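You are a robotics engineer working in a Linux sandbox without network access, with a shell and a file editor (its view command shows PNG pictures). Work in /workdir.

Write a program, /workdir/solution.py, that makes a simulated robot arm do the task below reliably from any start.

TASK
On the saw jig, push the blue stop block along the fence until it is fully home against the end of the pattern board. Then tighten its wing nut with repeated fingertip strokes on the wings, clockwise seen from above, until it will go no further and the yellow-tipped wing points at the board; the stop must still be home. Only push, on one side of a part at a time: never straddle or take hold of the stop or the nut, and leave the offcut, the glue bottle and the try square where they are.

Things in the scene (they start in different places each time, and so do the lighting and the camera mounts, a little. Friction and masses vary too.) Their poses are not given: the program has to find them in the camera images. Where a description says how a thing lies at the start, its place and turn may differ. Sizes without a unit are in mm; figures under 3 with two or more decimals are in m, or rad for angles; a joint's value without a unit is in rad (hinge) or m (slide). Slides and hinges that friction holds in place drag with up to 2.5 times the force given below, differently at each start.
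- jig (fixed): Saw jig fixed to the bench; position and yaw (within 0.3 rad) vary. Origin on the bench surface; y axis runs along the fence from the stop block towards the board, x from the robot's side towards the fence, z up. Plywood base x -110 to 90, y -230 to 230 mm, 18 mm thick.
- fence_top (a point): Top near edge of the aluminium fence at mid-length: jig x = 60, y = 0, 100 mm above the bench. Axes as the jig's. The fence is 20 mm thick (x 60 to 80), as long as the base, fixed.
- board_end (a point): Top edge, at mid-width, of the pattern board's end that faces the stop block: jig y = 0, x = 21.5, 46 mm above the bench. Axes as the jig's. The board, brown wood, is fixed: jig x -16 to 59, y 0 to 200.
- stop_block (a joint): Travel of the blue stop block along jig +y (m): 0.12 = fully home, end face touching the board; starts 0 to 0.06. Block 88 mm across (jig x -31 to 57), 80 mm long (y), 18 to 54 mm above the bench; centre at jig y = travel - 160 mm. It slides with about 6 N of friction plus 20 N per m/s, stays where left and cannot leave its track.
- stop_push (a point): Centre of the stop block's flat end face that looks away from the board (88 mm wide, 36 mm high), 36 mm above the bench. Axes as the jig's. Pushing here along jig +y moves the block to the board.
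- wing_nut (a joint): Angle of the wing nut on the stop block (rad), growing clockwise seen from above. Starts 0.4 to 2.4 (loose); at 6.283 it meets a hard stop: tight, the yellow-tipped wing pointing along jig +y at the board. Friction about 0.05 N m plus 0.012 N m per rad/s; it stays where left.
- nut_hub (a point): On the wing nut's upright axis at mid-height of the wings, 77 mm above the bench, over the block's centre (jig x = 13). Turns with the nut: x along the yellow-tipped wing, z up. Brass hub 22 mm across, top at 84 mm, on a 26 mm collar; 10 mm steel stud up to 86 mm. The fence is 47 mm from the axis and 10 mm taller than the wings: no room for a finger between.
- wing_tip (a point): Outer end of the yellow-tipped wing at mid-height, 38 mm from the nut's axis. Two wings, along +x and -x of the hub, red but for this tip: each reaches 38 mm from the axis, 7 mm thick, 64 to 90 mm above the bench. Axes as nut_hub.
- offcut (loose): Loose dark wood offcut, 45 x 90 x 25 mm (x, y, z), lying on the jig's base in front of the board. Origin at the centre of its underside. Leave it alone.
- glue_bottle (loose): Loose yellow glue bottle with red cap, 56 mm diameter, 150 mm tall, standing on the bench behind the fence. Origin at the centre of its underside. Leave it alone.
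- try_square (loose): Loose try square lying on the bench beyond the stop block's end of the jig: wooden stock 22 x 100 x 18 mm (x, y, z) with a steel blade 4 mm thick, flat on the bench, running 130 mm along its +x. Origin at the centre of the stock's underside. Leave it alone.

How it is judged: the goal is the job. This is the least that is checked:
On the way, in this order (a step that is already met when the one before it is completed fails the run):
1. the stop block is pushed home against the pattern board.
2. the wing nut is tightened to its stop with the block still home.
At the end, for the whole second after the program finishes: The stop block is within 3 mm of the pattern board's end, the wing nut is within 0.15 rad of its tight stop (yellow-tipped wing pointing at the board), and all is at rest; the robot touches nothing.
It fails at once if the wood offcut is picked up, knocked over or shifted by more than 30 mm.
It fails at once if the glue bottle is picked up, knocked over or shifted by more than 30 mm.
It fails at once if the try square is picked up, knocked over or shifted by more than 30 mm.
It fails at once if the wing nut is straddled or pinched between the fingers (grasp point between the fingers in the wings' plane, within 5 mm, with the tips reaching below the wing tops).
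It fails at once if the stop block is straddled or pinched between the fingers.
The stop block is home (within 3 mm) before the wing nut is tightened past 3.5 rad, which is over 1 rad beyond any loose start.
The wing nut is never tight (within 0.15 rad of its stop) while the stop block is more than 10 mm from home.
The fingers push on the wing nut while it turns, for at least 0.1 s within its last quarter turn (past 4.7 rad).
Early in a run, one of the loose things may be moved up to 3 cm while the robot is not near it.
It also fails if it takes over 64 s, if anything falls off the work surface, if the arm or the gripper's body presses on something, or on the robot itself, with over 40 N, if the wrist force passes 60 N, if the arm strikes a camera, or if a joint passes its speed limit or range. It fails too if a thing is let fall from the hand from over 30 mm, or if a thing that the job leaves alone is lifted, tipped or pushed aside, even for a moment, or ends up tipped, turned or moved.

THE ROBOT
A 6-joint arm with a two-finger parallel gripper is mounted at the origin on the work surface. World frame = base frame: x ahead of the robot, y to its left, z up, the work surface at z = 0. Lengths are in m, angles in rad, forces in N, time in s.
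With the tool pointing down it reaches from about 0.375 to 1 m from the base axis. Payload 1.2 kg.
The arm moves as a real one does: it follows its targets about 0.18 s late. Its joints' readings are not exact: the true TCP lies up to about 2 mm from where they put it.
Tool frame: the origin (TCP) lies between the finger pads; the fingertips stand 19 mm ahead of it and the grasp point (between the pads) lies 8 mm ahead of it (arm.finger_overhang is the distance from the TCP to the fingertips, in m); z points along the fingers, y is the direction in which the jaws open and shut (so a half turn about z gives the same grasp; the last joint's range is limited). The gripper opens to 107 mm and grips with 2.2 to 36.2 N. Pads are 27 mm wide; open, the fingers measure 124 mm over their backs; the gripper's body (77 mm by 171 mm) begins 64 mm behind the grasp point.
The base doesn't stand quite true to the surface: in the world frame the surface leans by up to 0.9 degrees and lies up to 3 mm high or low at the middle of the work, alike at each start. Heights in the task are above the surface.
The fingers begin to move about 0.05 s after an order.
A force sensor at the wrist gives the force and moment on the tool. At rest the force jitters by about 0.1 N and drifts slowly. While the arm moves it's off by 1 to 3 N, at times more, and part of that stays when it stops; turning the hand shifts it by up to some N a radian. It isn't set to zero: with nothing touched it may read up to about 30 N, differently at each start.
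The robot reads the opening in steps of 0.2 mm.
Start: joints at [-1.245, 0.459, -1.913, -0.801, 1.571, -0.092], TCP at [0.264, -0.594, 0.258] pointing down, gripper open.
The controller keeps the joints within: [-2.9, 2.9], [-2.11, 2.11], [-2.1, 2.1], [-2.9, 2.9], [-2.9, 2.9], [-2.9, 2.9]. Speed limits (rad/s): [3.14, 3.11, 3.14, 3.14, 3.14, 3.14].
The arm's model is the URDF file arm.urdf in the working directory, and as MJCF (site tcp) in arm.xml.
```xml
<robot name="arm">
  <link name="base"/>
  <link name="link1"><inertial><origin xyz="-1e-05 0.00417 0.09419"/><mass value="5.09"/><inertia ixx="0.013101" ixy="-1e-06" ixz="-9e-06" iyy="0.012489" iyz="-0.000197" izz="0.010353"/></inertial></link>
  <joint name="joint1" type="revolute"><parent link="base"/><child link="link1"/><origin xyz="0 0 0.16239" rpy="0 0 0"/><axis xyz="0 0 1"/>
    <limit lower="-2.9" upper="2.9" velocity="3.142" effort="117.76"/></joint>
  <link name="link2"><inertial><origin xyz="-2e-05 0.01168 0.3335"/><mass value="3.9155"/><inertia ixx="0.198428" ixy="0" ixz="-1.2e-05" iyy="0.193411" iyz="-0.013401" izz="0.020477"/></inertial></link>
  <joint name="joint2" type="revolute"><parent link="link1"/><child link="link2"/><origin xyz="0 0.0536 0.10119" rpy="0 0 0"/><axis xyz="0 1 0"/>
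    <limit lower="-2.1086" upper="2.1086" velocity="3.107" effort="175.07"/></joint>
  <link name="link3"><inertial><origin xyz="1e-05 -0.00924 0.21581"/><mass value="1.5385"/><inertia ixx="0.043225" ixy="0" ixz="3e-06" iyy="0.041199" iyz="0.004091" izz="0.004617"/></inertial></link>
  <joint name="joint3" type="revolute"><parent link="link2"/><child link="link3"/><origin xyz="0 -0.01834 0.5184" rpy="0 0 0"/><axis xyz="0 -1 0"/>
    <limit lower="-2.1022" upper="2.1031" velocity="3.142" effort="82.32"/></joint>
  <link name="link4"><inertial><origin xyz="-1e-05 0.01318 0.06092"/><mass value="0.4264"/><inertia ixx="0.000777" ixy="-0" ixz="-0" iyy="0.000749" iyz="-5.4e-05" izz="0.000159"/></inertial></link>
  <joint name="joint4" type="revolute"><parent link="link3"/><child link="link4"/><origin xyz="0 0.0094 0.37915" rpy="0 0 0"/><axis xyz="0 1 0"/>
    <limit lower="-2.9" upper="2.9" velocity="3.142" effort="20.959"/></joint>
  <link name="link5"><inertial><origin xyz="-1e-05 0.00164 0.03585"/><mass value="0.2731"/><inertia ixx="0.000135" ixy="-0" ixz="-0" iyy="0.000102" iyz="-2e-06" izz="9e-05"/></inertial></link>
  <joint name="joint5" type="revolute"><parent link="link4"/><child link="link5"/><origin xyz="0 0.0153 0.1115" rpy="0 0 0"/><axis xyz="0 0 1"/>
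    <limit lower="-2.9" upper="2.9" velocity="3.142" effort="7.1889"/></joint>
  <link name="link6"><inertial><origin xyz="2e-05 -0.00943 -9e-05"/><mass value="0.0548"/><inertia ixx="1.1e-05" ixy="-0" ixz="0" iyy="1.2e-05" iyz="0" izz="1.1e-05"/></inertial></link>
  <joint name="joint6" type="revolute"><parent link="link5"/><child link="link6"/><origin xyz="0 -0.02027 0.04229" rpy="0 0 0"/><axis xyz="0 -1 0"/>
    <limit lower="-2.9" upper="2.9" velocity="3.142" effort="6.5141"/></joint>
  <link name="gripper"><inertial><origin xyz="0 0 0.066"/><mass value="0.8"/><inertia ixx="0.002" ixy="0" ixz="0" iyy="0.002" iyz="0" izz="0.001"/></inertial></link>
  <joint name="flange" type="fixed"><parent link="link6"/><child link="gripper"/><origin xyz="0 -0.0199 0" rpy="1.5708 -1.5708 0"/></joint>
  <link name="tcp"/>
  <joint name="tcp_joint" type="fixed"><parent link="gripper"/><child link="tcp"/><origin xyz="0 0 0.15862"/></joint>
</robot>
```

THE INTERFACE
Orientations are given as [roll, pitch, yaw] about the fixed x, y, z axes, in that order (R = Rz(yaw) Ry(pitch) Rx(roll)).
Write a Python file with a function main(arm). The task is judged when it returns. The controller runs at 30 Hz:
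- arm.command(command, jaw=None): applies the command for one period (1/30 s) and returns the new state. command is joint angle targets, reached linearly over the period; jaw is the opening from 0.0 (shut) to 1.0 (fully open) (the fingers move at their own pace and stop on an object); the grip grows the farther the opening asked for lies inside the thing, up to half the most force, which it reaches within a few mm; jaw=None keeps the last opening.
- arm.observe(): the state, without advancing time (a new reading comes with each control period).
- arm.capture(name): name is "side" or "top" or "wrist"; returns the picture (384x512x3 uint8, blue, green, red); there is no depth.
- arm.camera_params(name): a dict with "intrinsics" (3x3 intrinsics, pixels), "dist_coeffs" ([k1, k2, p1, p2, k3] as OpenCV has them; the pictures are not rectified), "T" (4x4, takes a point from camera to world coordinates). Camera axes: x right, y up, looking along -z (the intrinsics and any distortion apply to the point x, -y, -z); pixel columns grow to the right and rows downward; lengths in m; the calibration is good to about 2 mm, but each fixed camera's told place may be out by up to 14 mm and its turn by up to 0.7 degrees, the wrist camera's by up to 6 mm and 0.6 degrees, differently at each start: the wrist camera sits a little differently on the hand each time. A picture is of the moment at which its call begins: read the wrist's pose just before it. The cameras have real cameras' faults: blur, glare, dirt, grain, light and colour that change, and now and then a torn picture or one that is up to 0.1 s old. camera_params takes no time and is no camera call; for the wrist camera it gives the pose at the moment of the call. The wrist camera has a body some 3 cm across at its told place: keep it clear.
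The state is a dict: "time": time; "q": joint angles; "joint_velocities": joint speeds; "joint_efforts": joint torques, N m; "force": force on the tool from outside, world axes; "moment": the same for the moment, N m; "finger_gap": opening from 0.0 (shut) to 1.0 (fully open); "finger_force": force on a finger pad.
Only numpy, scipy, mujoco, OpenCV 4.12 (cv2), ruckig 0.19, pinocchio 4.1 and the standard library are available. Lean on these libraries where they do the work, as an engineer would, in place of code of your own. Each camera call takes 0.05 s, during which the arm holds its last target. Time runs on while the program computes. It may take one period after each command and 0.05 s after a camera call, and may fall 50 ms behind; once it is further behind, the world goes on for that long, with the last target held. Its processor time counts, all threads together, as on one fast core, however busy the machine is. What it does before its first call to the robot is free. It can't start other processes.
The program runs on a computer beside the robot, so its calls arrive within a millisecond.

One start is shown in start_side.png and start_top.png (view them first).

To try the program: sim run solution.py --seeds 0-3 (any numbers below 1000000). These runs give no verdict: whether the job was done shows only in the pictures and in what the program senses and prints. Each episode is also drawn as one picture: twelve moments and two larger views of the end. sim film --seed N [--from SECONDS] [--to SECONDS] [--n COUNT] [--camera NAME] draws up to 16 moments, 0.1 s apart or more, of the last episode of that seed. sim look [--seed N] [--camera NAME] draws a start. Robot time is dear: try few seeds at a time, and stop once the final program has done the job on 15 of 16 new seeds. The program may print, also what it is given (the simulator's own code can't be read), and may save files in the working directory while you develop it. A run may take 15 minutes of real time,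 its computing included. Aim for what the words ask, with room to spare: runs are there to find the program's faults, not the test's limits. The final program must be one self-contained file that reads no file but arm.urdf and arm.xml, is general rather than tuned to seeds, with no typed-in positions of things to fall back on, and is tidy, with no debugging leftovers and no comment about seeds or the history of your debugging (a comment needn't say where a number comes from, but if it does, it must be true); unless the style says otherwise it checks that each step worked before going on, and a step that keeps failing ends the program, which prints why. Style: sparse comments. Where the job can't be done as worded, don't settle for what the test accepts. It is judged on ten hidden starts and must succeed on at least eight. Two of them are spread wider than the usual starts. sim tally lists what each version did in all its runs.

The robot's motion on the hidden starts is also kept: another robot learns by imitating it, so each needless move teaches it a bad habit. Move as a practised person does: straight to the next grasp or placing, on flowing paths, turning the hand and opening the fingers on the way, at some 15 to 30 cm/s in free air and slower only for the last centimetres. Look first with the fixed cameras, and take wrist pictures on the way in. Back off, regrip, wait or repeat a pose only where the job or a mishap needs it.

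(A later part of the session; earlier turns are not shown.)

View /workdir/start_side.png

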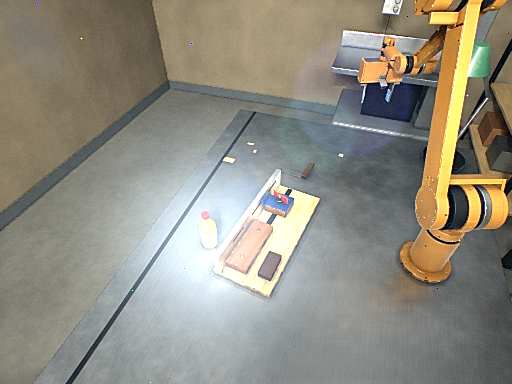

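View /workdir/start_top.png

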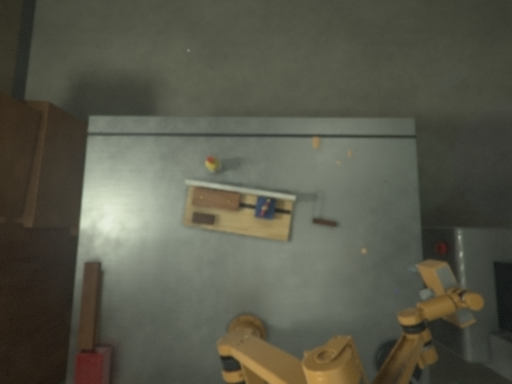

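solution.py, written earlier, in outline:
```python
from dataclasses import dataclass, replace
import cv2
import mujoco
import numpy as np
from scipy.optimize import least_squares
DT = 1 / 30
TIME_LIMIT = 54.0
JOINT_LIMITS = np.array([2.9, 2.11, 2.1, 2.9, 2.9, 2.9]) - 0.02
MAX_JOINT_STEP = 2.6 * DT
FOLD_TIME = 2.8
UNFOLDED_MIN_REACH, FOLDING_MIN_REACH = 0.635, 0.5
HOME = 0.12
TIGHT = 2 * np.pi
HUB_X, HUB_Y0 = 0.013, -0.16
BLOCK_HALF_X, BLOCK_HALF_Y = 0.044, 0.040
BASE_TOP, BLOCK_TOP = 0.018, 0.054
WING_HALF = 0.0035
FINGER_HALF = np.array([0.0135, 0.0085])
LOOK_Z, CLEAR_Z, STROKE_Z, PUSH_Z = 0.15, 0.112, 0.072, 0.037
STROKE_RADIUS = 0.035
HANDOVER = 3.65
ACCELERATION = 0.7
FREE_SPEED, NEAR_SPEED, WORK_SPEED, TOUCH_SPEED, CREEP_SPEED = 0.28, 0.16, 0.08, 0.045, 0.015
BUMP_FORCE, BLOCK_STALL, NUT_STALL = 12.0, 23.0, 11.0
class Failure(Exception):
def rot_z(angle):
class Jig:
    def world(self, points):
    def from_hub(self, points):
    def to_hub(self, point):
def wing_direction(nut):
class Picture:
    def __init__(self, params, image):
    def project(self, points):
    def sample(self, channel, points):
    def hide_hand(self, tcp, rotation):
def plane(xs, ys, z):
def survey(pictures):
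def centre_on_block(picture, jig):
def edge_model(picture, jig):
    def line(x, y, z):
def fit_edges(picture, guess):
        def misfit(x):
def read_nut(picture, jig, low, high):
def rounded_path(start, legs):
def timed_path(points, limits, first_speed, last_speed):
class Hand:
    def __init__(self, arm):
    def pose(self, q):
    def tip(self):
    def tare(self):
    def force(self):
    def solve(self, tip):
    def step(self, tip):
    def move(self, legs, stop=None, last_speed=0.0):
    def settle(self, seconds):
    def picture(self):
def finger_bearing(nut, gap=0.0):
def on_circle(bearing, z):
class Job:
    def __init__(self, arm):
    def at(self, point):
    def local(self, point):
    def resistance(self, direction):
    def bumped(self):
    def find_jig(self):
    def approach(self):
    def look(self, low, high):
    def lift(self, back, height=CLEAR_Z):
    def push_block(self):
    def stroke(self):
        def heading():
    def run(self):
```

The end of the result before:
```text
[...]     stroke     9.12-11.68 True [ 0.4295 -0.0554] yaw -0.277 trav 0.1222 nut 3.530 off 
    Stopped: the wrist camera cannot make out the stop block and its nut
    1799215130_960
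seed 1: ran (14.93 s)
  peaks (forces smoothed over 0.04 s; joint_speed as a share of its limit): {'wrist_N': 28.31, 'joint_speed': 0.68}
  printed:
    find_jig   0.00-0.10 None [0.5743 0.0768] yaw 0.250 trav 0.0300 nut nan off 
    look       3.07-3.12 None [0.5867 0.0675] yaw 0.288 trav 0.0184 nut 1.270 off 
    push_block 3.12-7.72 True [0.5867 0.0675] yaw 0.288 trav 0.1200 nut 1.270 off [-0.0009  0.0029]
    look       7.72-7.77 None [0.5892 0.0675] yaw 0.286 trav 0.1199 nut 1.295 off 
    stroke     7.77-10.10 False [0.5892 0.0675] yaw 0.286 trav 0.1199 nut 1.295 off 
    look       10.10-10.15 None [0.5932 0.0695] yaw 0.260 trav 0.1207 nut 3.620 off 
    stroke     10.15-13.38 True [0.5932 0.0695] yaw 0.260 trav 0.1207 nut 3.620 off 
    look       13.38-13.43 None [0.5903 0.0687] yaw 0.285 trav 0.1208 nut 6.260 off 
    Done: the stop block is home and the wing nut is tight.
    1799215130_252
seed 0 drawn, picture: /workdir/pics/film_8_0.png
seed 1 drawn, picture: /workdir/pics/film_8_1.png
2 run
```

```bash
cd /workdir; cat > dev/show.py <<'E'
import sys,pickle,time,glob;sys.path.insert(0,'.')
from solution import *
class F:
    finger_overhang=.019
    def observe(s): return dict(q=np.zeros(6),force=np.zeros(3))
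H=Hand(F());rows=[]
for f in sys.argv[1:]:
    d=pickle.load(open(f,'rb'));row=[]
    for p in [p for p in d['pics'] if p['n']=='wrist'][:4]:
        t=time.time();P=Picture(p['p'],p['im']);P.hide_hand(*H.pose(p['q']));g=Jig(**p['guess']);k=fit_edges(P,g)
        lo,hi=(-.2,3) if np.isnan(g.nut) else (g.nut-.6,min(g.nut+3.8,6.58))
        n=k and read_nut(P,k,lo,hi);t=time.time()-t
        im=p['im'].copy();im[np.isnan(P.blue)]//=2
        if k:
            for name,ch,pts,N,r in edge_model(P,k):
                for u in P.project(k.world(pts+[0,r*(HUB_Y0+k.travel),0])): cv2.circle(im,tuple(int(round(x)) for x in u),1,(0,255,0),-1)
            if n is not None:
                a=P.project(k.from_hub(np.array([[*(wing_direction(n)*r),.089] for r in(-.038,.038)]))).round().astype(int)
                cv2.arrowedLine(im,tuple(a[0]),tuple(a[1]),(255,255,255),1)
        cv2.putText(im,'%s %s %.0fms'%(k and '%.4f z%.4f'%(k.travel,k.origin[2]),n and round(n,2),t*1e3),(5,375),0,.6,(255,255,255),1)
        row.append(im)
    while len(row)<4: row.append(0*im)
    rows.append(np.hstack(row))
cv2.imwrite('dev/v.png',np.vstack(rows))
E
cat > dev/plot.py <<'E'
import sys,pickle;sys.path.insert(0,'.')
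from solution import *
np.set_printoptions(precision=1,suppress=True,linewidth=150)
class F:
    finger_overhang=.019
    def observe(s): return dict(q=np.zeros(6),force=np.zeros(3))
H=Hand(F());d=pickle.load(open(sys.argv[1],'rb'));j=Jig(**[e for e in d['ev'] if e[0]=='look'][1][3]);j.travel=HOME
pp=np.zeros(3);tt=0
for st,q,t,z in d['log'][int(sys.argv[2])::int(sys.argv[3])]:
    p=H.pose(st['q'])[0]-[0,0,.019]
    print('%.2f'%st['time'],j.to_hub(t)*1e3,j.to_hub(p)*1e3,(st['force']-z)@rot_z(j.yaw),'v%.0f'%(np.linalg.norm(p-pp)/(st['time']-tt)*1e3));pp=p;tt=st['time']
E
python3 dev/show.py dev/r_*; python3 dev/plot.py dev/r_*_252.pkl 0 2
```

View /workdir/dev/v.png

View /workdir/pics/film_8_0.png

```text
0.13 [-511.2 -502.5  237.9] [-511.7 -502.8  237.9] [ 0.   0.  -0.1] v5190
0.20 [-508.9 -500.8  237.9] [-511.7 -502.8  237.8] [-0.2 -0.2  0. ] v0
0.27 [-503.8 -497.1  238. ] [-511.5 -502.   237.3] [-0.2  0.1 -0.1] v14
0.33 [-496.3 -491.6  238.2] [-509.8 -500.3  236.7] [-0.7 -0.5  0. ] v37
0.40 [-486.3 -484.3  238.5] [-505.9 -497.4  236.6] [-0.2 -0.5  0.3] v73
0.47 [-473.8 -475.2  238.8] [-499.7 -492.9  236.7] [-0.1  0.1  0. ] v115
0.53 [-459.5 -464.8  239.1] [-491.  -486.7  236.9] [-0.6  1.  -0.1] v160
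0.60 [-445.3 -454.4  239.5] [-480.  -478.9  237.2] [ 0.8 -0.  -0.8] v203
0.67 [-431.  -444.   239.8] [-467.2 -469.8  237.7] [ 0.7  0.2 -2.3] v235
0.73 [-416.7 -433.6  240.2] [-453.6 -460.   238.8] [ 1.9  0.6 -3.3] v253
0.80 [-402.5 -423.1  240.5] [-439.6 -449.8  239.5] [ 2.3 -0.2 -2. ] v260
0.87 [-388.2 -412.7  240.9] [-425.5 -439.4  239.9] [ 3.1  0.8 -3.5] v263
0.93 [-373.9 -402.3  241.2] [-411.5 -428.8  240.1] [ 3.   1.4 -4. ] v264
1.00 [-359.6 -391.9  241.6] [-397.5 -418.2  240.3] [ 4.1  1.2 -3.4] v263
1.07 [-345.4 -381.5  242. ] [-383.6 -407.5  240.5] [ 3.5  2.5 -5.1] v263
1.13 [-331.1 -371.1  242.3] [-369.7 -396.9  240.8] [ 3.7  3.8 -6.7] v262
1.20 [-316.8 -360.7  242.7] [-355.8 -386.4  241.2] [ 4.6  4.3 -7.6] v261
1.27 [-302.6 -350.3  243. ] [-341.8 -376.1  241.8] [ 4.8  5.8 -7.4] v261
1.33 [-288.3 -339.9  243.4] [-327.6 -366.2  242.7] [ 4.7  6.3 -7.7] v261
1.40 [-274.  -329.5  243.7] [-313.4 -356.1  243.5] [ 3.9  7.8 -9.4] v262
1.47 [-259.8 -319.1  244.1] [-299.  -346.1  244.3] [  2.9   9.4 -10.3] v262
1.53 [-245.5 -308.6  244.4] [-284.5 -336.2  245.2] [ 0.5 10.1 -9.2] v264
1.60 [-231.2 -298.2  244.8] [-269.8 -326.3  245.7] [ -0.7  11.9 -10.7] v265
1.67 [-216.9 -287.8  245.1] [-255.  -316.5  245.9] [-2.5 12.2 -9.3] v267
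1.73 [-202.7 -277.4  245.5] [-240.  -306.6  246.3] [-2.8 11.5 -9.4] v269
1.80 [-188.4 -267.   245.8] [-225.1 -296.6  246.7] [-4.4 12.1 -6.7] v269
1.87 [-174.1 -256.6  246.2] [-210.4 -286.4  246.8] [-5.4 11.7 -4.8] v268
1.93 [-159.9 -246.2  246.5] [-195.5 -276.3  247. ] [-4.6 11.2 -7. ] v271
2.00 [-145.6 -235.8  246.9] [-180.7 -266.   247.1] [-6.6 10.9 -6.3] v270
2.07 [-131.3 -225.4  247.2] [-166.  -255.6  247.5] [-7.4 10.8 -4.7] v270
2.13 [-117.  -215.   247.6] [-151.5 -245.1  248. ] [-8.4 11.6 -4. ] v269
2.20 [-102.8 -204.5  247.9] [-137.1 -234.6  248.1] [-6.8  9.8 -4.1] v267
2.27 [ -88.5 -194.1  248.3] [-122.9 -223.9  248.2] [-7.1  8.3 -1.5] v266
2.33 [ -74.2 -183.7  248.6] [-108.8 -213.2  248.2] [-8.   7.9 -1.2] v266
2.40 [ -60.1 -173.4  247.5] [ -94.8 -202.6  248.2] [-8.1  6.6  0.1] v264
2.47 [ -48.1 -164.7  243.9] [ -80.7 -192.   248.1] [-7.9  6.2 -0.6] v264
2.53 [ -38.6 -157.8  238. ] [ -67.2 -181.7  247. ] [-7.7  7.4  0.2] v256
2.60 [ -31.1 -152.3  230. ] [ -55.  -172.3  244.1] [-7.7  6.6  0.5] v235
2.67 [ -25.3 -148.1  219.7] [ -44.6 -164.2  239.1] [-7.2  5.7  1.4] v210
2.73 [ -21.2 -145.1  206.6] [ -36.2 -157.5  232. ] [-7.7  4.6  1.1] v194
2.80 [ -19.1 -143.5  191.7] [ -29.3 -152.   222.6] [-7.4  4.6  1.5] v192
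2.87 [ -18.7 -143.2  179.4] [ -24.3 -148.   211. ] [-6.7  5.3  0.3] v200
2.93 [ -18.7 -143.2  168.7] [ -21.2 -145.5  197.9] [-7.5  4.5  0.8] v205
3.00 [ -18.7 -143.2  158.2] [ -19.8 -144.1  185.4] [-7.9  4.2 -0.2] v191
3.07 [ -18.7 -143.2  150. ] [ -19.1 -143.5  174.4] [-7.7  4.1 -0.2] v165
3.18 [ -18.3 -143.6  141.1] [ -18.6 -143.1  159.2] [ 0.4  0.1 -0.2] v131
3.25 [ -16.5 -146.   131.7] [ -18.4 -143.2  153.1] [ 0.9  0.5 -0.1] v91
3.32 [ -13.1 -150.6  123.9] [ -17.7 -143.9  146.5] [0.1 0.4 0.3] v100
3.38 [  -8.2 -157.1  117.9] [ -16.3 -145.7  138.8] [-0.1 -0.3 -0. ] v121
3.45 [  -4.4 -162.1  112.7] [ -13.3 -149.5  130.8] [0.3 0.6 0.6] v140
3.52 [  -2.4 -164.8  106.1] [  -9.7 -154.4  123.2] [-0.6  0.2  0.3] v146
3.58 [  -2.  -165.4   97.5] [  -6.6 -159.   115.9] [ 0.2 -0.4 -0.6] v138
3.65 [  -2.  -165.4   86.9] [  -4.5 -162.2  108.5] [ 0.6 -0.4 -0.5] v125
3.72 [  -2.  -165.4   76.4] [  -3.4 -163.9  100.4] [ 0.6 -0.3  0.4] v124
3.78 [  -2.  -165.4   65.8] [  -2.7 -164.7   91.5] [0.9 0.1 0.6] v135
3.85 [  -2.  -165.4   55.2] [  -2.2 -165.1   81.9] [ 0.9  0.1 -0.1] v144
3.92 [  -2.  -165.2   46.4] [  -1.7 -165.4   71.9] [-0.1  0.4 -0.3] v150
3.98 [  -2.  -163.2   40.9] [  -1.7 -165.4   61.7] [ 0.3  0.3 -0.1] v153
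4.05 [  -2.  -158.9   37.8] [  -2.  -165.1   52.4] [ 0.6  0.1 -0. ] v141
4.12 [  -2.  -153.6   37. ] [  -2.5 -163.7   45.1] [ 0.7 -0.7  0.2] v112
4.18 [  -2.  -150.4   37. ] [  -2.7 -160.5   40.4] [ 0.3 -0.5 -0.2] v84
4.25 [  -2.  -147.5   37. ] [  -2.6 -156.4   38.1] [ 0.3 -0.6 -0.2] v70
4.32 [  -2.  -144.5   37. ] [  -2.3 -152.6   37.2] [ 0.7 -0.4 -0. ] v59
4.38 [  -2.  -140.9   37. ] [  -2.  -149.2   37.2] [ 0.6 -0.   0.4] v51
4.45 [  -2.  -135.7   37. ] [  -1.9 -146.3   37.3] [ 1.2 -7.   2.7] v44
4.52 [  -2.  -130.4   37. ] [  -1.9 -145.5   37.4] [  1.  -12.9  -0.2] v11
4.58 [  -2.1 -125.1   37. ] [  -1.9 -142.4   37.4] [  2.9 -13.3   0.1] v47
4.65 [  -2.1 -119.8   37. ] [  -1.8 -138.    37.4] [  3.6 -13.8  -0.5] v66
4.72 [  -2.1 -114.5   37. ] [  -1.7 -133.    37.3] [  3.8 -13.3  -1.2] v75
4.78 [  -2.1 -109.2   37. ] [  -1.6 -127.8   37.3] [  4.  -13.3  -1.7] v78
4.85 [  -2.1 -103.9   37. ] [  -1.5 -122.5   37.2] [  4.6 -13.1  -1.6] v79
4.92 [ -2.1 -98.6  37. ] [  -1.4 -117.2   37.2] [  4.5 -13.   -2.3] v79
4.98 [ -2.1 -93.3  37. ] [  -1.3 -111.9   37.1] [  4.1 -13.6  -1.6] v80
5.05 [ -2.1 -88.   37. ] [  -1.2 -106.6   37.1] [  4.6 -13.   -2.3] v80
5.12 [ -2.2 -82.7  37. ] [  -1.1 -101.3   37. ] [  5.5 -13.2  -2.4] v79
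5.18 [ -2.2 -77.4  37. ] [ -1.1 -96.   37. ] [  5.7 -13.1  -2.3] v80
5.25 [ -2.2 -72.1  37. ] [ -1.  -90.7  37. ] [  5.8 -12.9  -3.8] v79
5.32 [ -2.2 -66.8  37. ] [ -0.9 -85.4  36.9] [  5.9 -13.2  -2.7] v80
5.38 [ -2.2 -61.5  37. ] [ -0.8 -80.1  36.8] [  6.2 -13.4  -3.7] v79
5.45 [ -2.2 -56.7  37. ] [ -0.7 -74.8  36.8] [  6.8 -13.3  -4. ] v80
5.52 [ -2.2 -54.7  37. ] [ -0.6 -69.5  36.7] [  7.  -13.   -3.7] v79
5.58 [ -2.2 -53.7  37. ] [ -0.5 -64.9  36.7] [  7.1 -12.2  -4.9] v70
5.65 [ -2.2 -52.7  37. ] [ -0.5 -61.6  36.7] [  7.3 -12.   -5.4] v50
5.72 [ -2.2 -51.7  37. ] [ -0.4 -59.4  36.6] [  7.2 -11.8  -5. ] v32
5.78 [ -2.2 -50.7  37. ] [ -0.4 -57.9  36.6] [  7.8 -12.   -4.7] v22
5.85 [ -2.2 -49.7  37. ] [ -0.4 -56.7  36.6] [  7.6 -11.8  -4.3] v18
5.92 [ -2.2 -48.7  37. ] [ -0.4 -55.7  36.6] [  7.5 -11.9  -4.6] v16
5.98 [ -2.2 -47.7  37. ] [ -0.3 -54.7  36.6] [  7.3 -12.   -4.4] v15
6.05 [ -2.2 -46.7  37. ] [ -0.3 -53.7  36.6] [  8.1 -11.9  -4.3] v15
6.12 [ -2.2 -45.7  37. ] [ -0.3 -52.7  36.6] [  8.1 -11.7  -4.5] v15
6.18 [ -2.2 -44.8  37. ] [ -0.3 -51.7  36.6] [  8.  -11.9  -4.4] v15
6.25 [ -2.2 -43.8  37. ] [ -0.3 -50.7  36.6] [  8.1 -11.6  -4.3] v15
6.32 [ -2.2 -42.8  37. ] [ -0.3 -49.7  36.5] [  7.9 -11.9  -4.9] v15
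6.38 [ -2.2 -41.8  37. ] [ -0.2 -48.7  36.6] [  8.  -11.7  -4.9] v15
6.45 [ -2.2 -40.8  37. ] [ -0.2 -47.7  36.5] [  8.3 -12.   -4.8] v15
6.52 [ -2.3 -39.8  37. ] [ -0.2 -46.7  36.5] [  8.1 -12.1  -4.6] v15
6.58 [ -2.3 -38.8  37. ] [ -0.2 -45.7  36.5] [  8.3 -11.9  -4.6] v15
6.65 [ -2.3 -37.8  37. ] [ -0.2 -44.9  36.5] [  9.  -14.8  -3.9] v12
6.72 [ -2.3 -36.8  37. ] [ -0.2 -44.8  36.5] [  8.1 -17.2  -4.6] v1
6.78 [ -2.3 -35.8  37. ] [ -0.2 -44.8  36.6] [  8.4 -19.4  -4.7] v0
6.85 [ -2.3 -34.8  37. ] [ -0.2 -44.8  36.6] [  8.7 -21.7  -4.7] v1
6.92 [ -2.3 -33.8  37. ] [ -0.2 -44.8  36.6] [  8.5 -24.   -4.9] v1
6.98 [ -2.3 -35.2  37.6] [ -0.2 -44.8  36.6] [  8.7 -26.4  -5.2] v1
7.05 [ -2.3 -39.1  39.5] [ -0.2 -44.8  36.7] [  8.6 -26.6  -7.3] v0
7.12 [ -2.2 -42.2  43.3] [ -0.2 -44.8  36.7] [  8.3 -22.7  -9.3] v1
7.18 [ -2.2 -42.8  49.1] [ -0.5 -44.8  37.2] [  6.7 -16.  -12.7] v9
7.25 [ -2.2 -42.8  57.7] [ -1.8 -44.8  39.9] [  2.9 -11.   -9.4] v44
7.32 [ -2.2 -42.8  68. ] [ -2.7 -44.6  44.8] [ 0.6 -8.8 -7.4] v74
7.38 [ -2.2 -42.8  78.4] [ -3.  -44.4  52. ] [-0.2 -6.8 -6.1] v109
7.45 [ -2.2 -42.8  88.8] [ -3.  -42.9  61.8] [ 0.8 -0.2  0.8] v149
7.52 [ -2.2 -42.8  98.7] [ -2.6 -42.5  72.6] [ 0.1 -0.1  0.4] v161
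7.58 [ -2.2 -42.8 106.1] [ -2.2 -42.5  83.4] [ 0.1 -0.1  0.3] v163
7.65 [ -2.2 -42.8 110.5] [ -1.9 -42.5  93.4] [ 0.1 -0.6  0.6] v150
7.72 [ -2.2 -42.8 112. ] [ -1.8 -42.6 101.5] [ 0.6 -0.2  1. ] v121
7.83 [ -4.1 -40.9 111.5] [ -1.8 -42.6 109.3] [-0.4  0.3 -0.2] v67
7.90 [ -8.2 -36.8 110.4] [ -2.2 -42.4 110.5] [ 0.2 -0.2 -0.8] v19
7.97 [-13.2 -31.8 108.3] [ -4.1 -40.9 110.3] [ 0.7 -0.4 -0.5] v36
8.03 [-16.2 -28.8 104.1] [ -7.4 -37.9 109.1] [-0.2  0.2 -0.8] v69
8.10 [-17.5 -27.4  97.8] [-11.  -34.1 107.7] [-0.5  0.3 -0.3] v81
8.17 [-17.6 -27.4  89.7] [-13.7 -31.  105.3] [-0.2  0.1 -0.4] v73
8.23 [-17.6 -27.4  81.8] [-15.3 -29.  101. ] [-0.3  0.7 -0.8] v75
8.30 [-17.6 -27.4  75.7] [-16.1 -28.1  94.8] [-0.4  0.8  0.1] v95
8.37 [-18.6 -26.7  72.6] [-16.7 -27.8  87.2] [-0.5  0.3 -0.3] v114
8.43 [-21.3 -24.8  72. ] [-17.5 -27.4  80. ] [ 0.3  0.2 -1.1] v109
8.50 [-23.5 -22.8  72. ] [-19.  -26.6  74.9] [ 0.4 -0.1 -1.3] v81
8.57 [-25.7 -20.8  72. ] [-21.  -25.3  72.4] [-0.2  0.1 -1.3] v52
8.63 [-27.7 -18.3  72. ] [-23.  -23.6  71.4] [-0.2  0.3 -0.8] v42
8.70 [-30.5 -14.1  72. ] [-24.9 -21.6  71.4] [-0.1 -0.  -1.1] v41
8.77 [-32.7  -9.3  72. ] [-26.8 -19.2  71.7] [ 1.9 -2.4 -1.2] v47
8.83 [-34.2  -4.2  72. ] [-28.7 -16.2  71.9] [ 1.6 -2.5 -1.2] v53
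8.90 [-34.9   1.1  72. ] [-30.8 -12.   72.2] [ 1.4 -2.5 -1.6] v70
8.97 [-34.7   6.4  72. ] [-32.5  -7.3  72.4] [ 2.5 -3.7 -1.3] v75
9.03 [-33.8  11.6  72. ] [-33.   -3.   72.4] [ 3.1 -6.9 -2. ] v66
9.10 [-32.1  16.7  72. ] [-33.6   1.9  72.5] [ 1.2 -6.7 -1.2] v73
9.17 [-29.7  21.4  72. ] [-33.5   7.   72.6] [-0.1 -6.2 -1. ] v77
9.23 [-26.5  25.6  72. ] [-32.6  12.2  72.6] [-0.5 -5.3 -0.7] v78
9.30 [-22.8  29.4  72. ] [-31.   17.2  72.9] [-1.3 -4.3 -1.2] v79
9.37 [-18.5  32.5  72. ] [-28.4  22.   73.2] [-2.3 -4.4 -0.9] v82
9.43 [-13.8  35.   72. ] [-24.9  26.4  73.2] [-2.5 -3.  -0.5] v85
9.50 [-8.8 36.7 72. ] [-20.8  30.2  72.9] [-2.8 -2.3 -0.8] v84
9.57 [-4.3 37.6 72. ] [-16.5  33.1  72.6] [-5.  -3.2 -0.1] v79
9.63 [-2.8 37.8 72. ] [-12.3  35.2  72.3] [-5.3 -2.6 -0.1] v71
9.70 [-2.8 37.8 74.6] [-8.4 36.8 71.8] [-4.3 -1.6  0.2] v63
9.77 [-2.8 37.8 80.1] [-5.9 37.9 71.7] [-3.8 -1.  -1.3] v41
9.83 [-2.8 37.8 88.6] [-4.6 38.5 73.1] [-2.9  0.4 -3.6] v30
9.90 [-2.8 37.8 98.6] [-4.1 38.9 76.8] [-2.8  1.2 -4.2] v57
9.97 [ -2.8  37.8 106. ] [-3.7 38.9 83.9] [-2.9  1.5 -4.5] v105
10.03 [ -2.8  37.8 110.5] [-3.  38.6 92.9] [-0.1 -0.2 -0.8] v136
10.10 [ -2.8  37.8 112. ] [ -2.   38.2 101.6] [ 0.6 -0.  -0.6] v132
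10.22 [ -2.   35.2 111.8] [ -1.8  38.1 110.4] [-0.4 -0.2  0.1] v75
10.28 [ -0.2  29.7 111.5] [ -1.9  37.7 111.8] [-0.5  0.1 -0.4] v22
10.35 [  2.5  21.3 111. ] [ -1.3  35.7 112.5] [-0.9  0.4  0.1] v33
10.42 [  5.8  11.3 110.4] [  0.1  31.3 112.6] [-0.9  0.9 -0.4] v69
10.48 [  9.    1.2 109.8] [  2.3  24.4 112.2] [-0.4  0.2  0.1] v109
10.55 [ 12.3  -8.8 109.1] [  5.   15.7 111.2] [-0.8 -0.1 -0.6] v138
10.62 [ 15.1 -17.6 108.5] [  7.8   6.1 110.2] [-0.1  0.2 -0.6] v151
10.68 [ 17.  -23.2 106.4] [ 10.8  -3.6 109.2] [-1.2 -0.3  0.1] v153
10.75 [ 18.  -26.4 102.2] [ 13.4 -12.4 108. ] [-0.5  0.3 -0.4] v139
10.82 [ 18.3 -27.4  95.2] [ 15.4 -19.2 106. ] [-0.9  0.6 -0. ] v111
10.88 [ 18.3 -27.4  87.2] [ 16.7 -23.6 102.5] [-0.6 -0.3 -0. ] v87
10.95 [ 18.3 -27.4  79.6] [ 17.3 -25.8  97.3] [-0.3  0.4  0.8] v85
11.02 [ 18.2 -27.5  74.4] [ 17.8 -26.6  90.6] [-0.9  0.1  0.1] v101
11.08 [ 16.4 -28.2  72.2] [ 18.1 -26.8  83.8] [-1.5  0.4  0.6] v103
11.15 [ 13.3 -29.3  72. ] [ 17.9 -27.   78. ] [-0.3  0.2 -0.8] v86
11.22 [ 10.4 -30.   72. ] [ 16.4 -27.4  74.2] [-0.4  0.6 -0.2] v61
11.28 [  7.5 -30.5  72. ] [ 14.1 -28.2  72.3] [-0.4  0.3 -0.2] v47
11.35 [  4.5 -30.7  72. ] [ 11.5 -29.1  71.5] [-0.2  0.5 -0.5] v43
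11.42 [  1.6 -30.7  72. ] [  8.8 -29.8  71.7] [-0.4  0.3 -0.5] v42
11.48 [ -2.8 -30.2  72. ] [  6.1 -30.4  72.1] [-0.5  0.1 -0.2] v42
11.55 [ -7.9 -28.9  72. ] [  3.  -30.5  72.2] [-0.4  0.1  0.2] v47
11.62 [-12.7 -26.8  72. ] [ -0.4 -30.   72. ] [2.9 0.6 0.1] v51
11.68 [-17.2 -24.   72. ] [ -4.5 -29.1  72. ] [ 3.1 -0.5 -0.7] v64
11.75 [-21.3 -20.6  72. ] [ -9.1 -27.5  72.2] [ 3.4 -0.7 -0.2] v73
11.82 [-24.7 -16.6  72. ] [-13.8 -25.7  72.3] [ 2.9 -1.  -0.3] v75
11.88 [-27.5 -12.1  72. ] [-18.1 -23.1  72.5] [ 2.2 -1.1  0. ] v75
11.95 [-29.6  -7.3  72. ] [-21.9 -19.6  72.5] [ 2.1 -2.1  0.1] v79
12.02 [-31.   -2.2  72. ] [-25.2 -15.3  72.5] [ 2.3 -2.6 -0.2] v81
12.08 [-31.6   3.1  72. ] [-27.8 -10.5  72.4] [ 1.5 -2.5 -0.8] v82
12.15 [-31.3   8.4  72. ] [-29.4  -5.8  72.3] [ 3.5 -6.3  0.9] v74
12.22 [-30.3  13.6  72. ] [-29.8  -1.8  72.3] [ 3.3 -8.3 -0.1] v61
12.28 [-28.5  18.5  72. ] [-30.5   3.1  72.4] [ 0.5 -7.9 -0.5] v74
12.35 [-26.   23.2  72. ] [-30.6   8.4  72.4] [-0.9 -6.9 -0.2] v80
12.42 [-22.8  27.4  72. ] [-29.6  13.6  72.3] [-2.5 -5.8  0.2] v80
12.48 [-19.  31.  72.] [-27.9  18.8  72.7] [-3.3 -4.  -0.3] v82
12.55 [-16.5  33.   72. ] [-25.2  23.6  72.9] [-2.9 -3.5  0.3] v82
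12.62 [-15.5  33.6  72. ] [-21.9  27.9  72.8] [-2.8 -2.5  0.5] v80
12.68 [-14.7  34.1  72. ] [-19.1  30.9  72.4] [-3.  -1.7  0.6] v63
12.75 [-13.8  34.6  72. ] [-17.4  32.7  72.1] [-6.4 -3.5  0.6] v37
12.82 [-13.   35.1  72. ] [-17.3  32.9  72.1] [-9.  -5.8  0.9] v5
12.88 [-12.8  35.1  72.3] [-17.1  32.9  72.1] [-11.9  -6.9   0.7] v2
12.95 [-14.7  33.8  74. ] [-17.   33.   72.1] [-13.8  -7.3   1.6] v2
13.02 [-17.   32.1  78.4] [-17.   33.   72.2] [-13.   -7.5   0.4] v0
13.08 [-17.4  31.8  84.7] [-17.2  32.9  72.5] [-8.7 -4.2 -6. ] v5
13.15 [-17.4  31.8  93.9] [-17.3  33.5  74.8] [-4.7  0.3 -4.2] v36
13.22 [-17.4  31.8 102.8] [-17.4  33.5  80.4] [-1.7 -0.3 -1.7] v84
13.28 [-17.4  31.8 108.7] [-17.4  33.4  88.6] [-1.3  0.7 -1.6] v123
13.35 [-17.4  31.8 111.4] [-16.9  33.1  97.4] [-0.2  0.1 -0.2] v133
13.47 [-17.4  31.8 112. ] [-16.5  32.5 108.3] [-0.8 -0.1  0.5] v94
13.53 [-17.4  31.8 112. ] [-16.7  32.3 110.8] [-0.7  0.4  0.1] v37
13.60 [-17.4  31.8 112. ] [-17.   32.2 111.5] [-0.7  0.1 -0.2] v11
```

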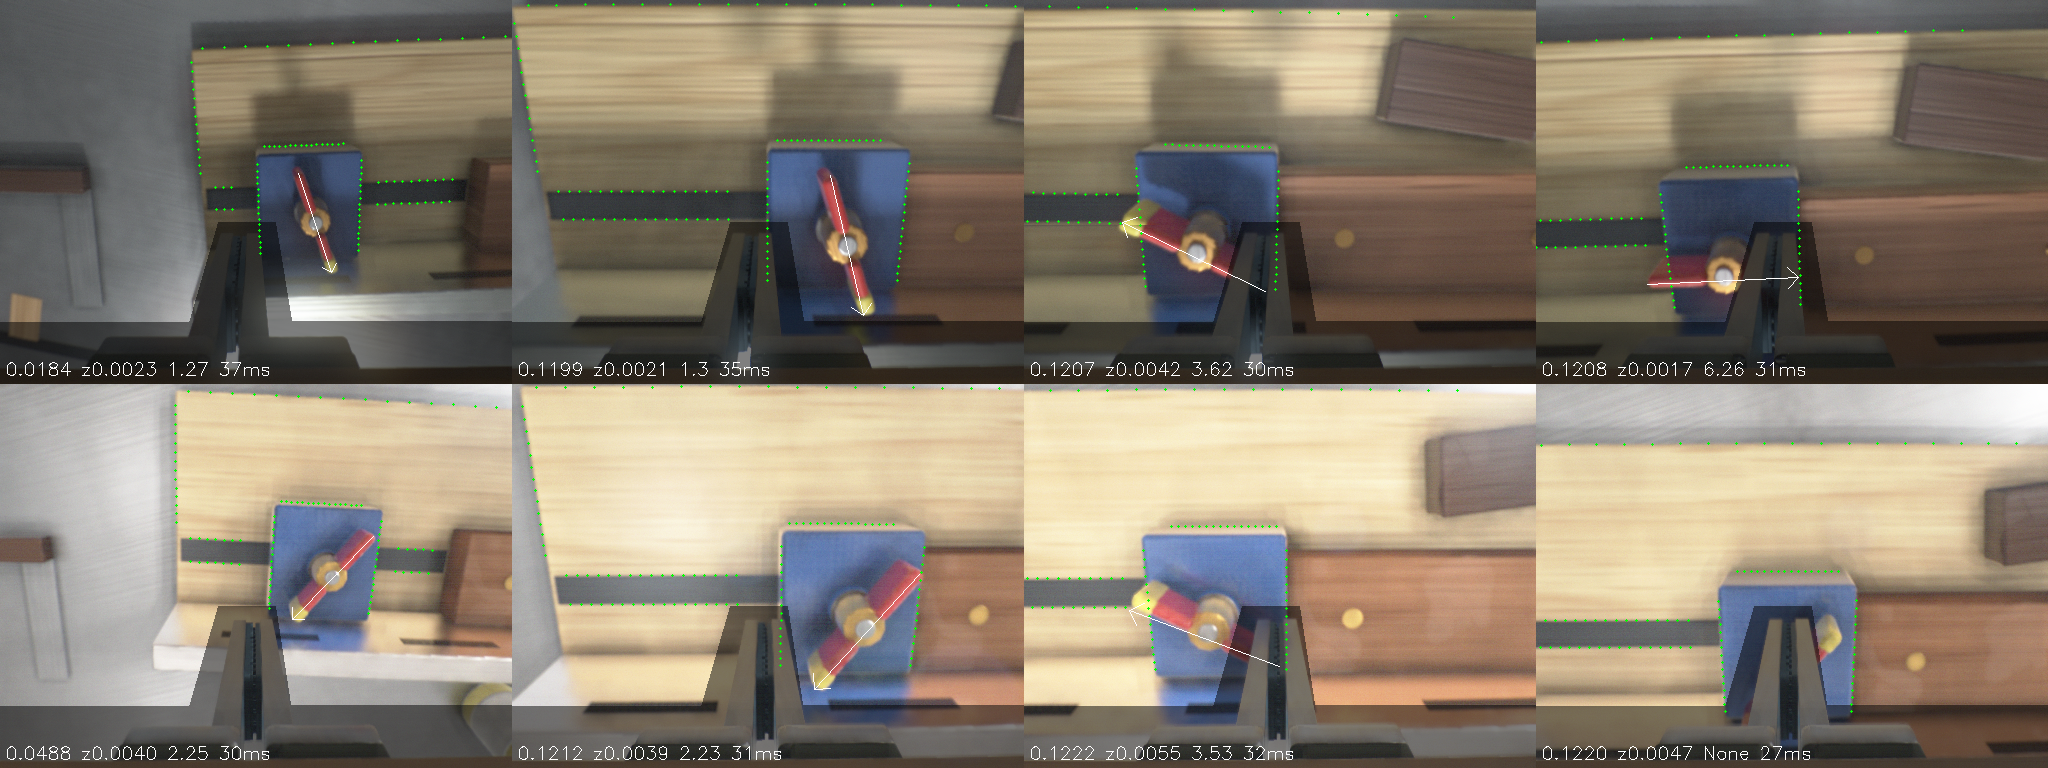

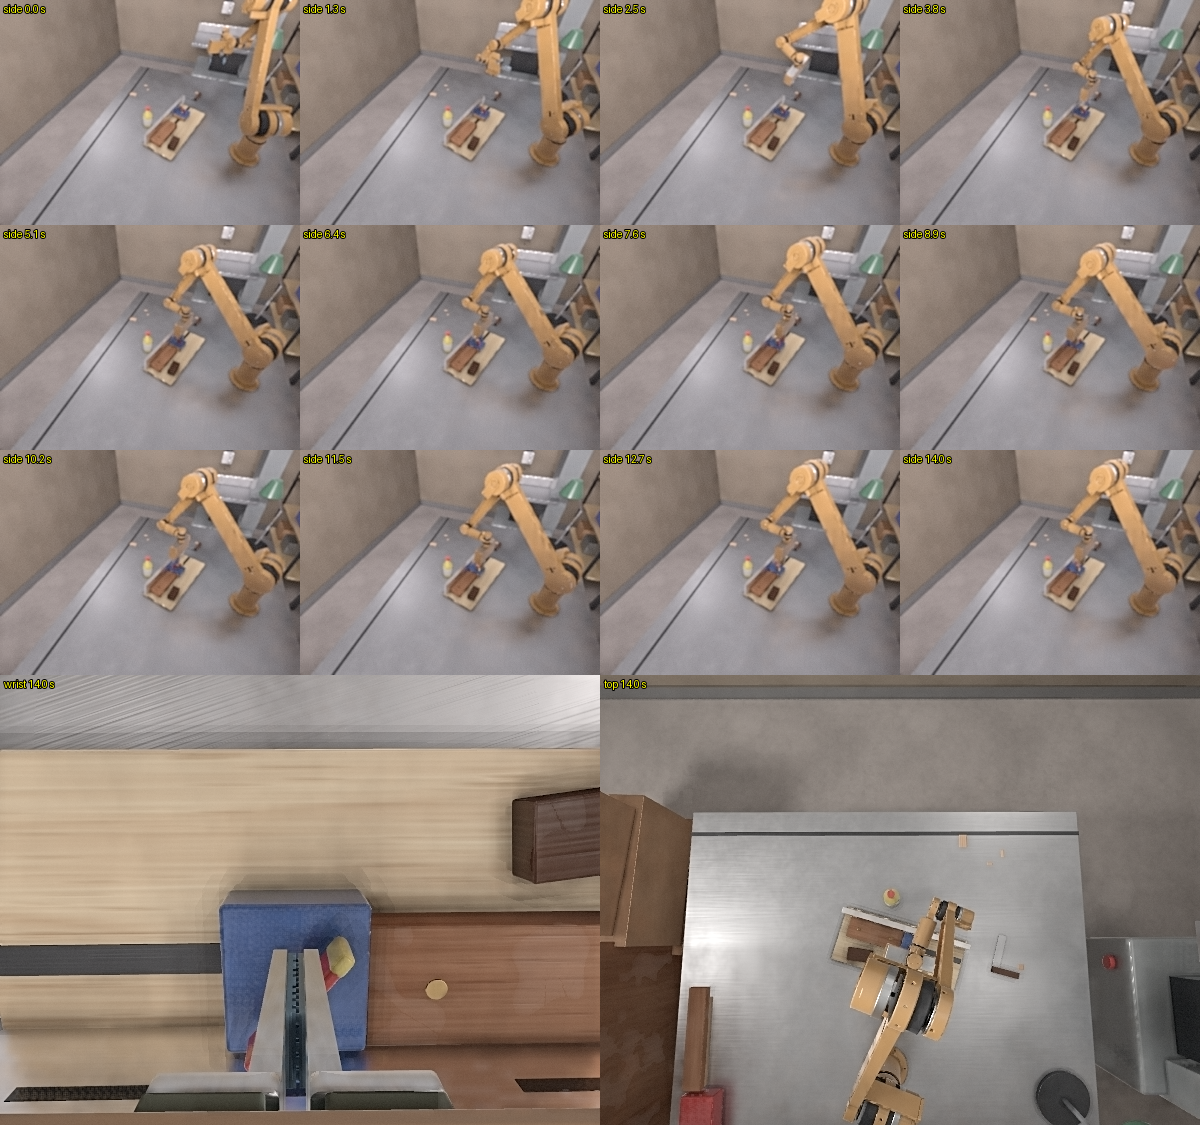

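```bash
cd /workdir; python3 dev/plot.py dev/r_*_960.pkl 110 2
```

```text
3.85 [  -1.7 -134.3   45. ] [  -1.4 -134.7   69.1] [-0.5  0.3 -0.6] v119
3.92 [  -1.7 -131.8   40.1] [  -1.6 -134.6   59. ] [-0.7  0.4 -1.7] v153
3.98 [  -1.7 -127.    37.5] [  -1.9 -134.2   50.3] [-1.2 -0.  -0.8] v131
4.05 [  -1.7 -122.2   37. ] [  -2.1 -132.3   44. ] [-0.8 -0.2 -1.3] v99
4.12 [  -1.7 -119.2   37. ] [  -2.2 -128.8   40.2] [-0.5 -0.3 -1.1] v77
4.18 [  -1.7 -116.2   37. ] [  -2.  -124.8   38.5] [-0.7 -0.2 -1.2] v64
4.25 [  -1.7 -113.2   37. ] [  -1.8 -121.2   37.9] [-0.7  0.  -0.6] v55
4.32 [  -1.7 -109.1   37. ] [  -1.7 -119.5   37.8] [-2.6 -8.5  2.7] v25
4.38 [  -1.7 -103.8   37. ] [  -1.7 -116.7   37.8] [-2.  -8.9  5. ] v42
4.45 [ -1.7 -98.5  37. ] [  -1.6 -113.    37.7] [-1.3 -8.7  4.8] v55
4.52 [ -1.7 -93.2  37. ] [  -1.6 -108.6   37.7] [-1.3 -9.2  4.5] v66
4.58 [ -1.8 -87.9  37. ] [  -1.5 -103.7   37.6] [-0.9 -9.2  4.3] v74
4.65 [ -1.8 -82.6  37. ] [ -1.4 -98.5  37.6] [-0.5 -9.1  3.9] v77
4.72 [ -1.8 -77.3  37. ] [ -1.3 -93.3  37.5] [-0.7 -9.4  3.8] v79
4.78 [ -1.8 -72.   37. ] [ -1.2 -88.   37.5] [-0.6 -9.6  3.1] v79
4.85 [ -1.8 -66.7  37. ] [ -1.2 -82.7  37.4] [ 0.2 -9.7  2.8] v79
4.92 [ -1.8 -61.4  37. ] [ -1.1 -77.4  37.3] [ 0.4 -9.   2.9] v79
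4.98 [ -1.8 -56.6  37. ] [ -1.  -72.1  37.3] [ 0.8 -9.1  2.4] v80
5.05 [ -1.8 -54.4  37. ] [ -0.9 -66.9  37.2] [ 0.6 -9.2  1.9] v78
5.12 [ -1.8 -53.4  37. ] [ -0.9 -62.3  37.2] [ 0.6 -8.6  1.4] v69
5.18 [ -1.8 -52.4  37. ] [ -0.8 -59.1  37.1] [ 1.3 -8.6  1.1] v49
5.25 [ -1.8 -51.4  37. ] [ -0.8 -56.9  37.1] [ 1.5 -8.7  1.4] v32
5.32 [ -1.8 -50.4  37. ] [ -0.8 -55.4  37.1] [ 1.6 -8.1  1.1] v22
5.38 [ -1.8 -49.5  37. ] [ -0.7 -54.2  37.1] [ 1.7 -7.8  1.4] v18
5.45 [ -1.8 -48.5  37. ] [ -0.7 -53.2  37.1] [ 1.6 -8.   1.4] v16
5.52 [ -1.8 -47.5  37. ] [ -0.7 -52.1  37.1] [ 1.5 -8.4  1.4] v15
5.58 [ -1.8 -46.5  37. ] [ -0.7 -51.1  37.1] [ 1.7 -8.1  1.2] v15
5.65 [ -1.8 -45.5  37. ] [ -0.7 -50.1  37. ] [ 1.5 -8.   1.3] v15
5.72 [ -1.8 -44.5  37. ] [ -0.7 -49.2  37. ] [ 2.  -8.   0.9] v15
5.78 [ -1.8 -43.5  37. ] [ -0.7 -49.1  37.1] [  1.9 -14.    1.9] v1
5.85 [ -1.8 -42.5  37. ] [ -0.7 -49.   37.1] [  1.2 -17.3   1.7] v1
5.92 [ -1.9 -41.5  37. ] [ -0.7 -49.   37.1] [  1.2 -20.5   2.2] v1
5.98 [ -1.9 -40.5  37. ] [ -0.7 -49.   37.2] [  0.5 -24.1   2.4] v1
6.05 [ -1.9 -41.9  37.6] [ -0.7 -48.9  37.2] [  0.2 -27.3   2.4] v1
6.12 [ -1.8 -45.8  39.5] [ -0.7 -48.9  37.2] [ -0.4 -27.5  -0.2] v0
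6.18 [ -1.8 -48.9  43.3] [ -0.7 -48.9  37.3] [ -1.3 -22.5  -7.7] v1
6.25 [ -1.8 -49.5  49.1] [ -0.7 -49.   37.6] [ -1.2 -13.2 -13. ] v5
6.32 [ -1.8 -49.5  57.7] [ -1.2 -49.   40.4] [-0.3 -6.3 -6.5] v43
6.38 [ -1.8 -49.5  68. ] [ -1.8 -48.9  45.9] [-0.8 -2.3 -3.5] v82
6.45 [ -1.8 -49.5  78.4] [ -2.1 -48.7  53.5] [-1.  -0.7 -2.5] v115
6.52 [ -1.8 -49.5  88.8] [ -2.4 -48.5  63. ] [-1.6 -0.5 -1.5] v143
6.58 [ -1.8 -49.5  98.7] [ -2.2 -48.5  73.3] [-1.2 -0.2 -1. ] v154
6.65 [ -1.8 -49.5 106.1] [ -1.9 -48.7  83.7] [-0.3  0.2 -1.1] v156
6.72 [ -1.8 -49.5 110.5] [ -1.6 -48.8  93.3] [-0.5 -0.1 -0.1] v145
6.78 [ -1.8 -49.5 112. ] [ -1.4 -49.  101.3] [-1.1  0.  -0.5] v120
6.90 [ -3.5 -47.3 111.8] [ -1.5 -49.3 109.2] [ 0.  -0.1  0.8] v67
6.97 [ -7.2 -42.8 111.3] [ -1.7 -49.2 110.6] [ 0.3 -0.2 -0.1] v21
7.03 [-12.7 -35.8 110.6] [ -3.3 -47.8 110.9] [ 1.  -0.7 -0.1] v32
7.10 [-19.2 -27.4 109.8] [ -6.5 -44.2 110.5] [0.6 0.1 0.1] v72
7.17 [-25.5 -19.5 109. ] [-11.1 -38.4 110. ] [0.5 0.5 0.6] v111
7.23 [-30.  -13.8 107.6] [-16.6 -31.1 109.6] [ 0.2  0.8 -0.5] v137
7.30 [-32.7 -10.4 104. ] [-22.1 -23.8 109.1] [ 0.1  0.3 -0.4] v138
7.37 [-33.9  -8.9  98. ] [-26.6 -17.6 108. ] [0.2 0.8 0.1] v116
7.43 [-33.9  -8.8  90. ] [-29.7 -13.3 105.4] [-0.1  0.8  0.2] v89
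7.50 [-33.9  -8.8  82.1] [-31.4 -10.8 100.8] [0.1 0.5 0.5] v82
7.57 [-33.9  -8.8  75.8] [-32.4  -9.7  94.2] [ 0.3  0.6 -0.2] v102
7.63 [-34.1  -7.7  72.7] [-33.1  -9.3  86.6] [ 0.1  0.2 -0.4] v114
7.70 [-34.7  -4.6  72. ] [-33.7  -9.   79.9] [ 0.1  0.2 -0.9] v101
7.77 [-34.9  -1.6  72. ] [-34.4  -7.9  75.3] [ 0.1  0.1 -0.6] v71
7.83 [-34.9   1.4  72. ] [-34.8  -5.8  73.2] [ 0.1  0.2 -0.3] v46
7.90 [-34.6   4.4  72. ] [-34.8  -3.2  72.5] [ 0.   0.5 -0.2] v41
7.97 [-34.1   7.3  72. ] [-34.8  -0.2  72.4] [ 0.1  0.  -0.3] v44
8.03 [-33.1  11.   72. ] [-34.9   2.4  72.4] [ 0.1 -4.9 -0.5] v39
8.10 [-31.   15.8  72. ] [-34.1   4.4  72.3] [ 0.4 -7.   0.3] v33
8.17 [-28.2  20.4  72. ] [-33.1   7.8  72.3] [-1.3 -7.2 -0.4] v52
8.23 [-24.7  24.4  72. ] [-31.8  11.9  72.4] [-1.7 -6.3  0.1] v64
8.30 [-20.7  27.9  72. ] [-29.8  16.3  72.5] [-1.9 -5.5 -0.4] v73
8.37 [-16.2  30.7  72. ] [-27.   20.6  72.5] [-2.9 -5.2 -0.5] v77
8.43 [-11.3  32.8  72. ] [-23.6  24.5  72.4] [-3.4 -4.3 -0.2] v78
8.50 [-6.3 34.1 72. ] [-19.6  27.8  72.4] [-3.5 -2.9 -0.4] v78
8.57 [-3.3 34.6 72. ] [-15.9  30.2  72.6] [-6.4 -4.3 -0.5] v65
8.63 [-2.8 34.6 72.9] [-11.8  32.2  72.4] [-5.8 -3.1 -0.3] v68
8.70 [-2.8 34.6 77. ] [-8.4 33.5 72.2] [-5.1 -1.5 -0.3] v55
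8.77 [-2.8 34.6 84. ] [-6.5 34.4 72.9] [-4. -0. -3.] v33
8.83 [-2.8 34.6 93.8] [-5.5 35.  75.2] [-3.8  1.5 -5. ] v38
8.90 [ -2.8  34.6 102.7] [-4.7 35.2 80.6] [-3.2  1.6 -5. ] v82
8.97 [ -2.8  34.6 108.6] [-4.  35.2 88.7] [-3.3  1.2 -3.5] v122
9.03 [ -2.8  34.6 111.4] [-2.7 34.9 97.4] [ 0.4 -0.2  0.8] v133
9.15 [ -2.5  33.7 111.9] [ -1.6  34.9 108.4] [0.4 0.5 0.2] v95
9.22 [ -1.   29.7 111.7] [ -1.8  34.8 110.9] [-0.   0.2 -0.2] v37
9.28 [  1.4  22.7 111.2] [ -1.8  33.6 111.6] [ 0.   0.9 -0.4] v20
9.35 [  4.8  13.2 110.6] [ -0.8  30.5 111.9] [ 0.2  1.1 -0.5] v49
9.42 [  8.3   3.2 110. ] [  1.2  24.8 111.7] [-0.1  0.9 -0. ] v89
9.48 [ 11.8  -6.8 109.4] [  3.9  17.  111.2] [-0.1  0.7  0.1] v125
9.55 [ 15.1 -16.2 108.8] [  7.1   7.8 110.4] [ 0.2  0.7 -0.6] v146
9.62 [ 17.4 -22.6 107.2] [ 10.3  -1.8 109.6] [1.  0.6 0. ] v153
9.68 [ 18.8 -26.4 103.5] [ 13.4 -10.9 108.7] [ 0.6  0.1 -0. ] v144
9.75 [ 19.3 -28.   97.3] [ 15.9 -18.1 107.2] [ 0.2 -0.4 -0.2] v118
9.82 [ 19.3 -28.   89.3] [ 17.4 -23.1 104.3] [ 0.3  0.2 -0.1] v89
9.88 [ 19.3 -28.   81.3] [ 18.5 -25.9  99.3] [ 0.  -0.2 -0.2] v88
9.95 [ 19.3 -28.   75.4] [ 19.1 -27.1  92.6] [-0.2  0.5 -0.3] v101
10.02 [ 18.1 -28.7  72.6] [ 19.5 -27.5  85.5] [-0.4  0.8 -0.9] v107
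10.08 [ 15.2 -30.1  72. ] [ 19.1 -27.7  79.2] [ 0.4  1.  -0.7] v94
10.15 [ 12.4 -31.2  72. ] [ 17.7 -28.2  75. ] [ 0.2  1.  -1.1] v67
10.22 [  9.5 -32.1  72. ] [ 15.7 -29.1  73. ] [-0.2  0.4 -0.4] v46
10.28 [  6.6 -32.6  72. ] [ 13.2 -30.2  72. ] [ 0.2  0.4 -0.6] v43
10.35 [  3.6 -33.   72. ] [ 10.6 -31.2  71.8] [ 0.3  0.1 -0.7] v42
10.42 [ -0.1 -33.1  72. ] [  7.9 -32.   71.9] [ 0.   0.5 -0. ] v42
10.48 [ -5.3 -32.5  72. ] [  5.  -32.6  72.1] [ 0.7  0.5 -0.3] v44
10.55 [-10.4 -31.1  72. ] [  1.4 -32.7  72. ] [ 0.6  0.4 -0.1] v55
10.62 [-15.3 -29.   72. ] [ -2.1 -32.3  71.8] [6.5 0.5 0.9] v53
10.68 [-19.8 -26.1  72. ] [ -6.  -31.6  71.9] [6.5 0.2 0.1] v59
10.75 [-23.8 -22.6  72. ] [-10.7 -30.3  72. ] [ 5.2 -1.2 -0.1] v74
10.82 [-27.2 -18.6  72. ] [-15.4 -28.1  72.1] [ 4.8 -2.  -0.5] v77
10.88 [-30.  -14.1  72. ] [-19.7 -25.2  72.1] [ 4.4 -2.1 -0.1] v79
10.95 [-32.   -9.2  72. ] [-23.8 -21.4  72.2] [ 4.3 -2.5 -0.5] v83
11.02 [-33.3  -4.   72. ] [-27.3 -17.   72.2] [ 3.5 -2.8 -0.3] v84
11.08 [-33.8   1.3  72. ] [-30.1 -12.2  72.2] [ 2.9 -3.5 -0.9] v83
11.15 [-33.5   6.6  72. ] [-30.9  -8.4  72.1] [  5.9 -10.    1.2] v58
11.22 [-33.1   5.4  72.8] [-31.6  -3.9  72.1] [  2.6 -10.   -1.5] v68
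11.28 [-32.2   2.5  75.9] [-32.9   0.3  72.2] [ 0.6 -7.5 -0.9] v66
11.35 [-31.7   0.9  81.2] [-33.6   2.2  72.8] [-0.7 -5.4 -3.8] v32
11.42 [-31.7   0.9  89. ] [-34.2   2.7  74.9] [-1.2 -2.7 -3.8] v33
11.48 [-31.7   0.9  98.7] [-34.2   2.6  79.1] [-1.1 -0.3 -2.8] v64
11.55 [-31.7   0.9 106.1] [-33.4   2.1  85.8] [-0.7 -0.2 -1.9] v101
11.62 [-31.7   0.9 110.5] [-32.5   1.8  94. ] [-0.2  0.  -0.4] v123
11.68 [-31.7   0.9 112. ] [-31.7   1.5 101.7] [ 0.4 -0.   0.7] v116
11.80 [-31.7   0.9 112. ] [-31.3   1.3 109.7] [0.2 0.6 0.1] v69
11.87 [-31.7   0.9 112. ] [-31.4   1.2 111.2] [-0.2  0.1 -0.2] v22
11.93 [-31.7   0.9 112. ] [-31.6   1.1 111.5] [ 0.4  0.5 -0.5] v6
12.05 [-31.7   0.9 112. ] [-31.7   1.  111.7] [-0.   0.4 -0.6] v2
12.12 [-31.7   0.9 112. ] [-31.7   0.9 111.8] [ 0.4  0.6 -0.7] v1
12.18 [-31.7   0.9 112. ] [-31.7   0.9 111.8] [ 0.1  0.6 -0.5] v0
12.30 [-31.7   0.9 112. ] [-31.7   0.9 111.8] [ 0.   0.6 -0.7] v0
12.37 [-31.7   0.9 112. ] [-31.7   0.9 111.8] [ 0.4  0.5 -0.6] v0
12.43 [-31.7   0.9 112. ] [-31.7   0.9 111.8] [-0.   0.6 -0.5] v0
12.55 [-31.7   0.9 112. ] [-31.7   0.9 111.8] [ 0.2  0.4 -0.5] v0
12.62 [-31.7   0.9 112. ] [-31.7   0.9 111.8] [ 0.3  0.5 -0.5] v0
12.68 [-31.7   0.9 112. ] [-31.7   0.9 111.8] [ 0.2  0.6 -0.7] v0
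```

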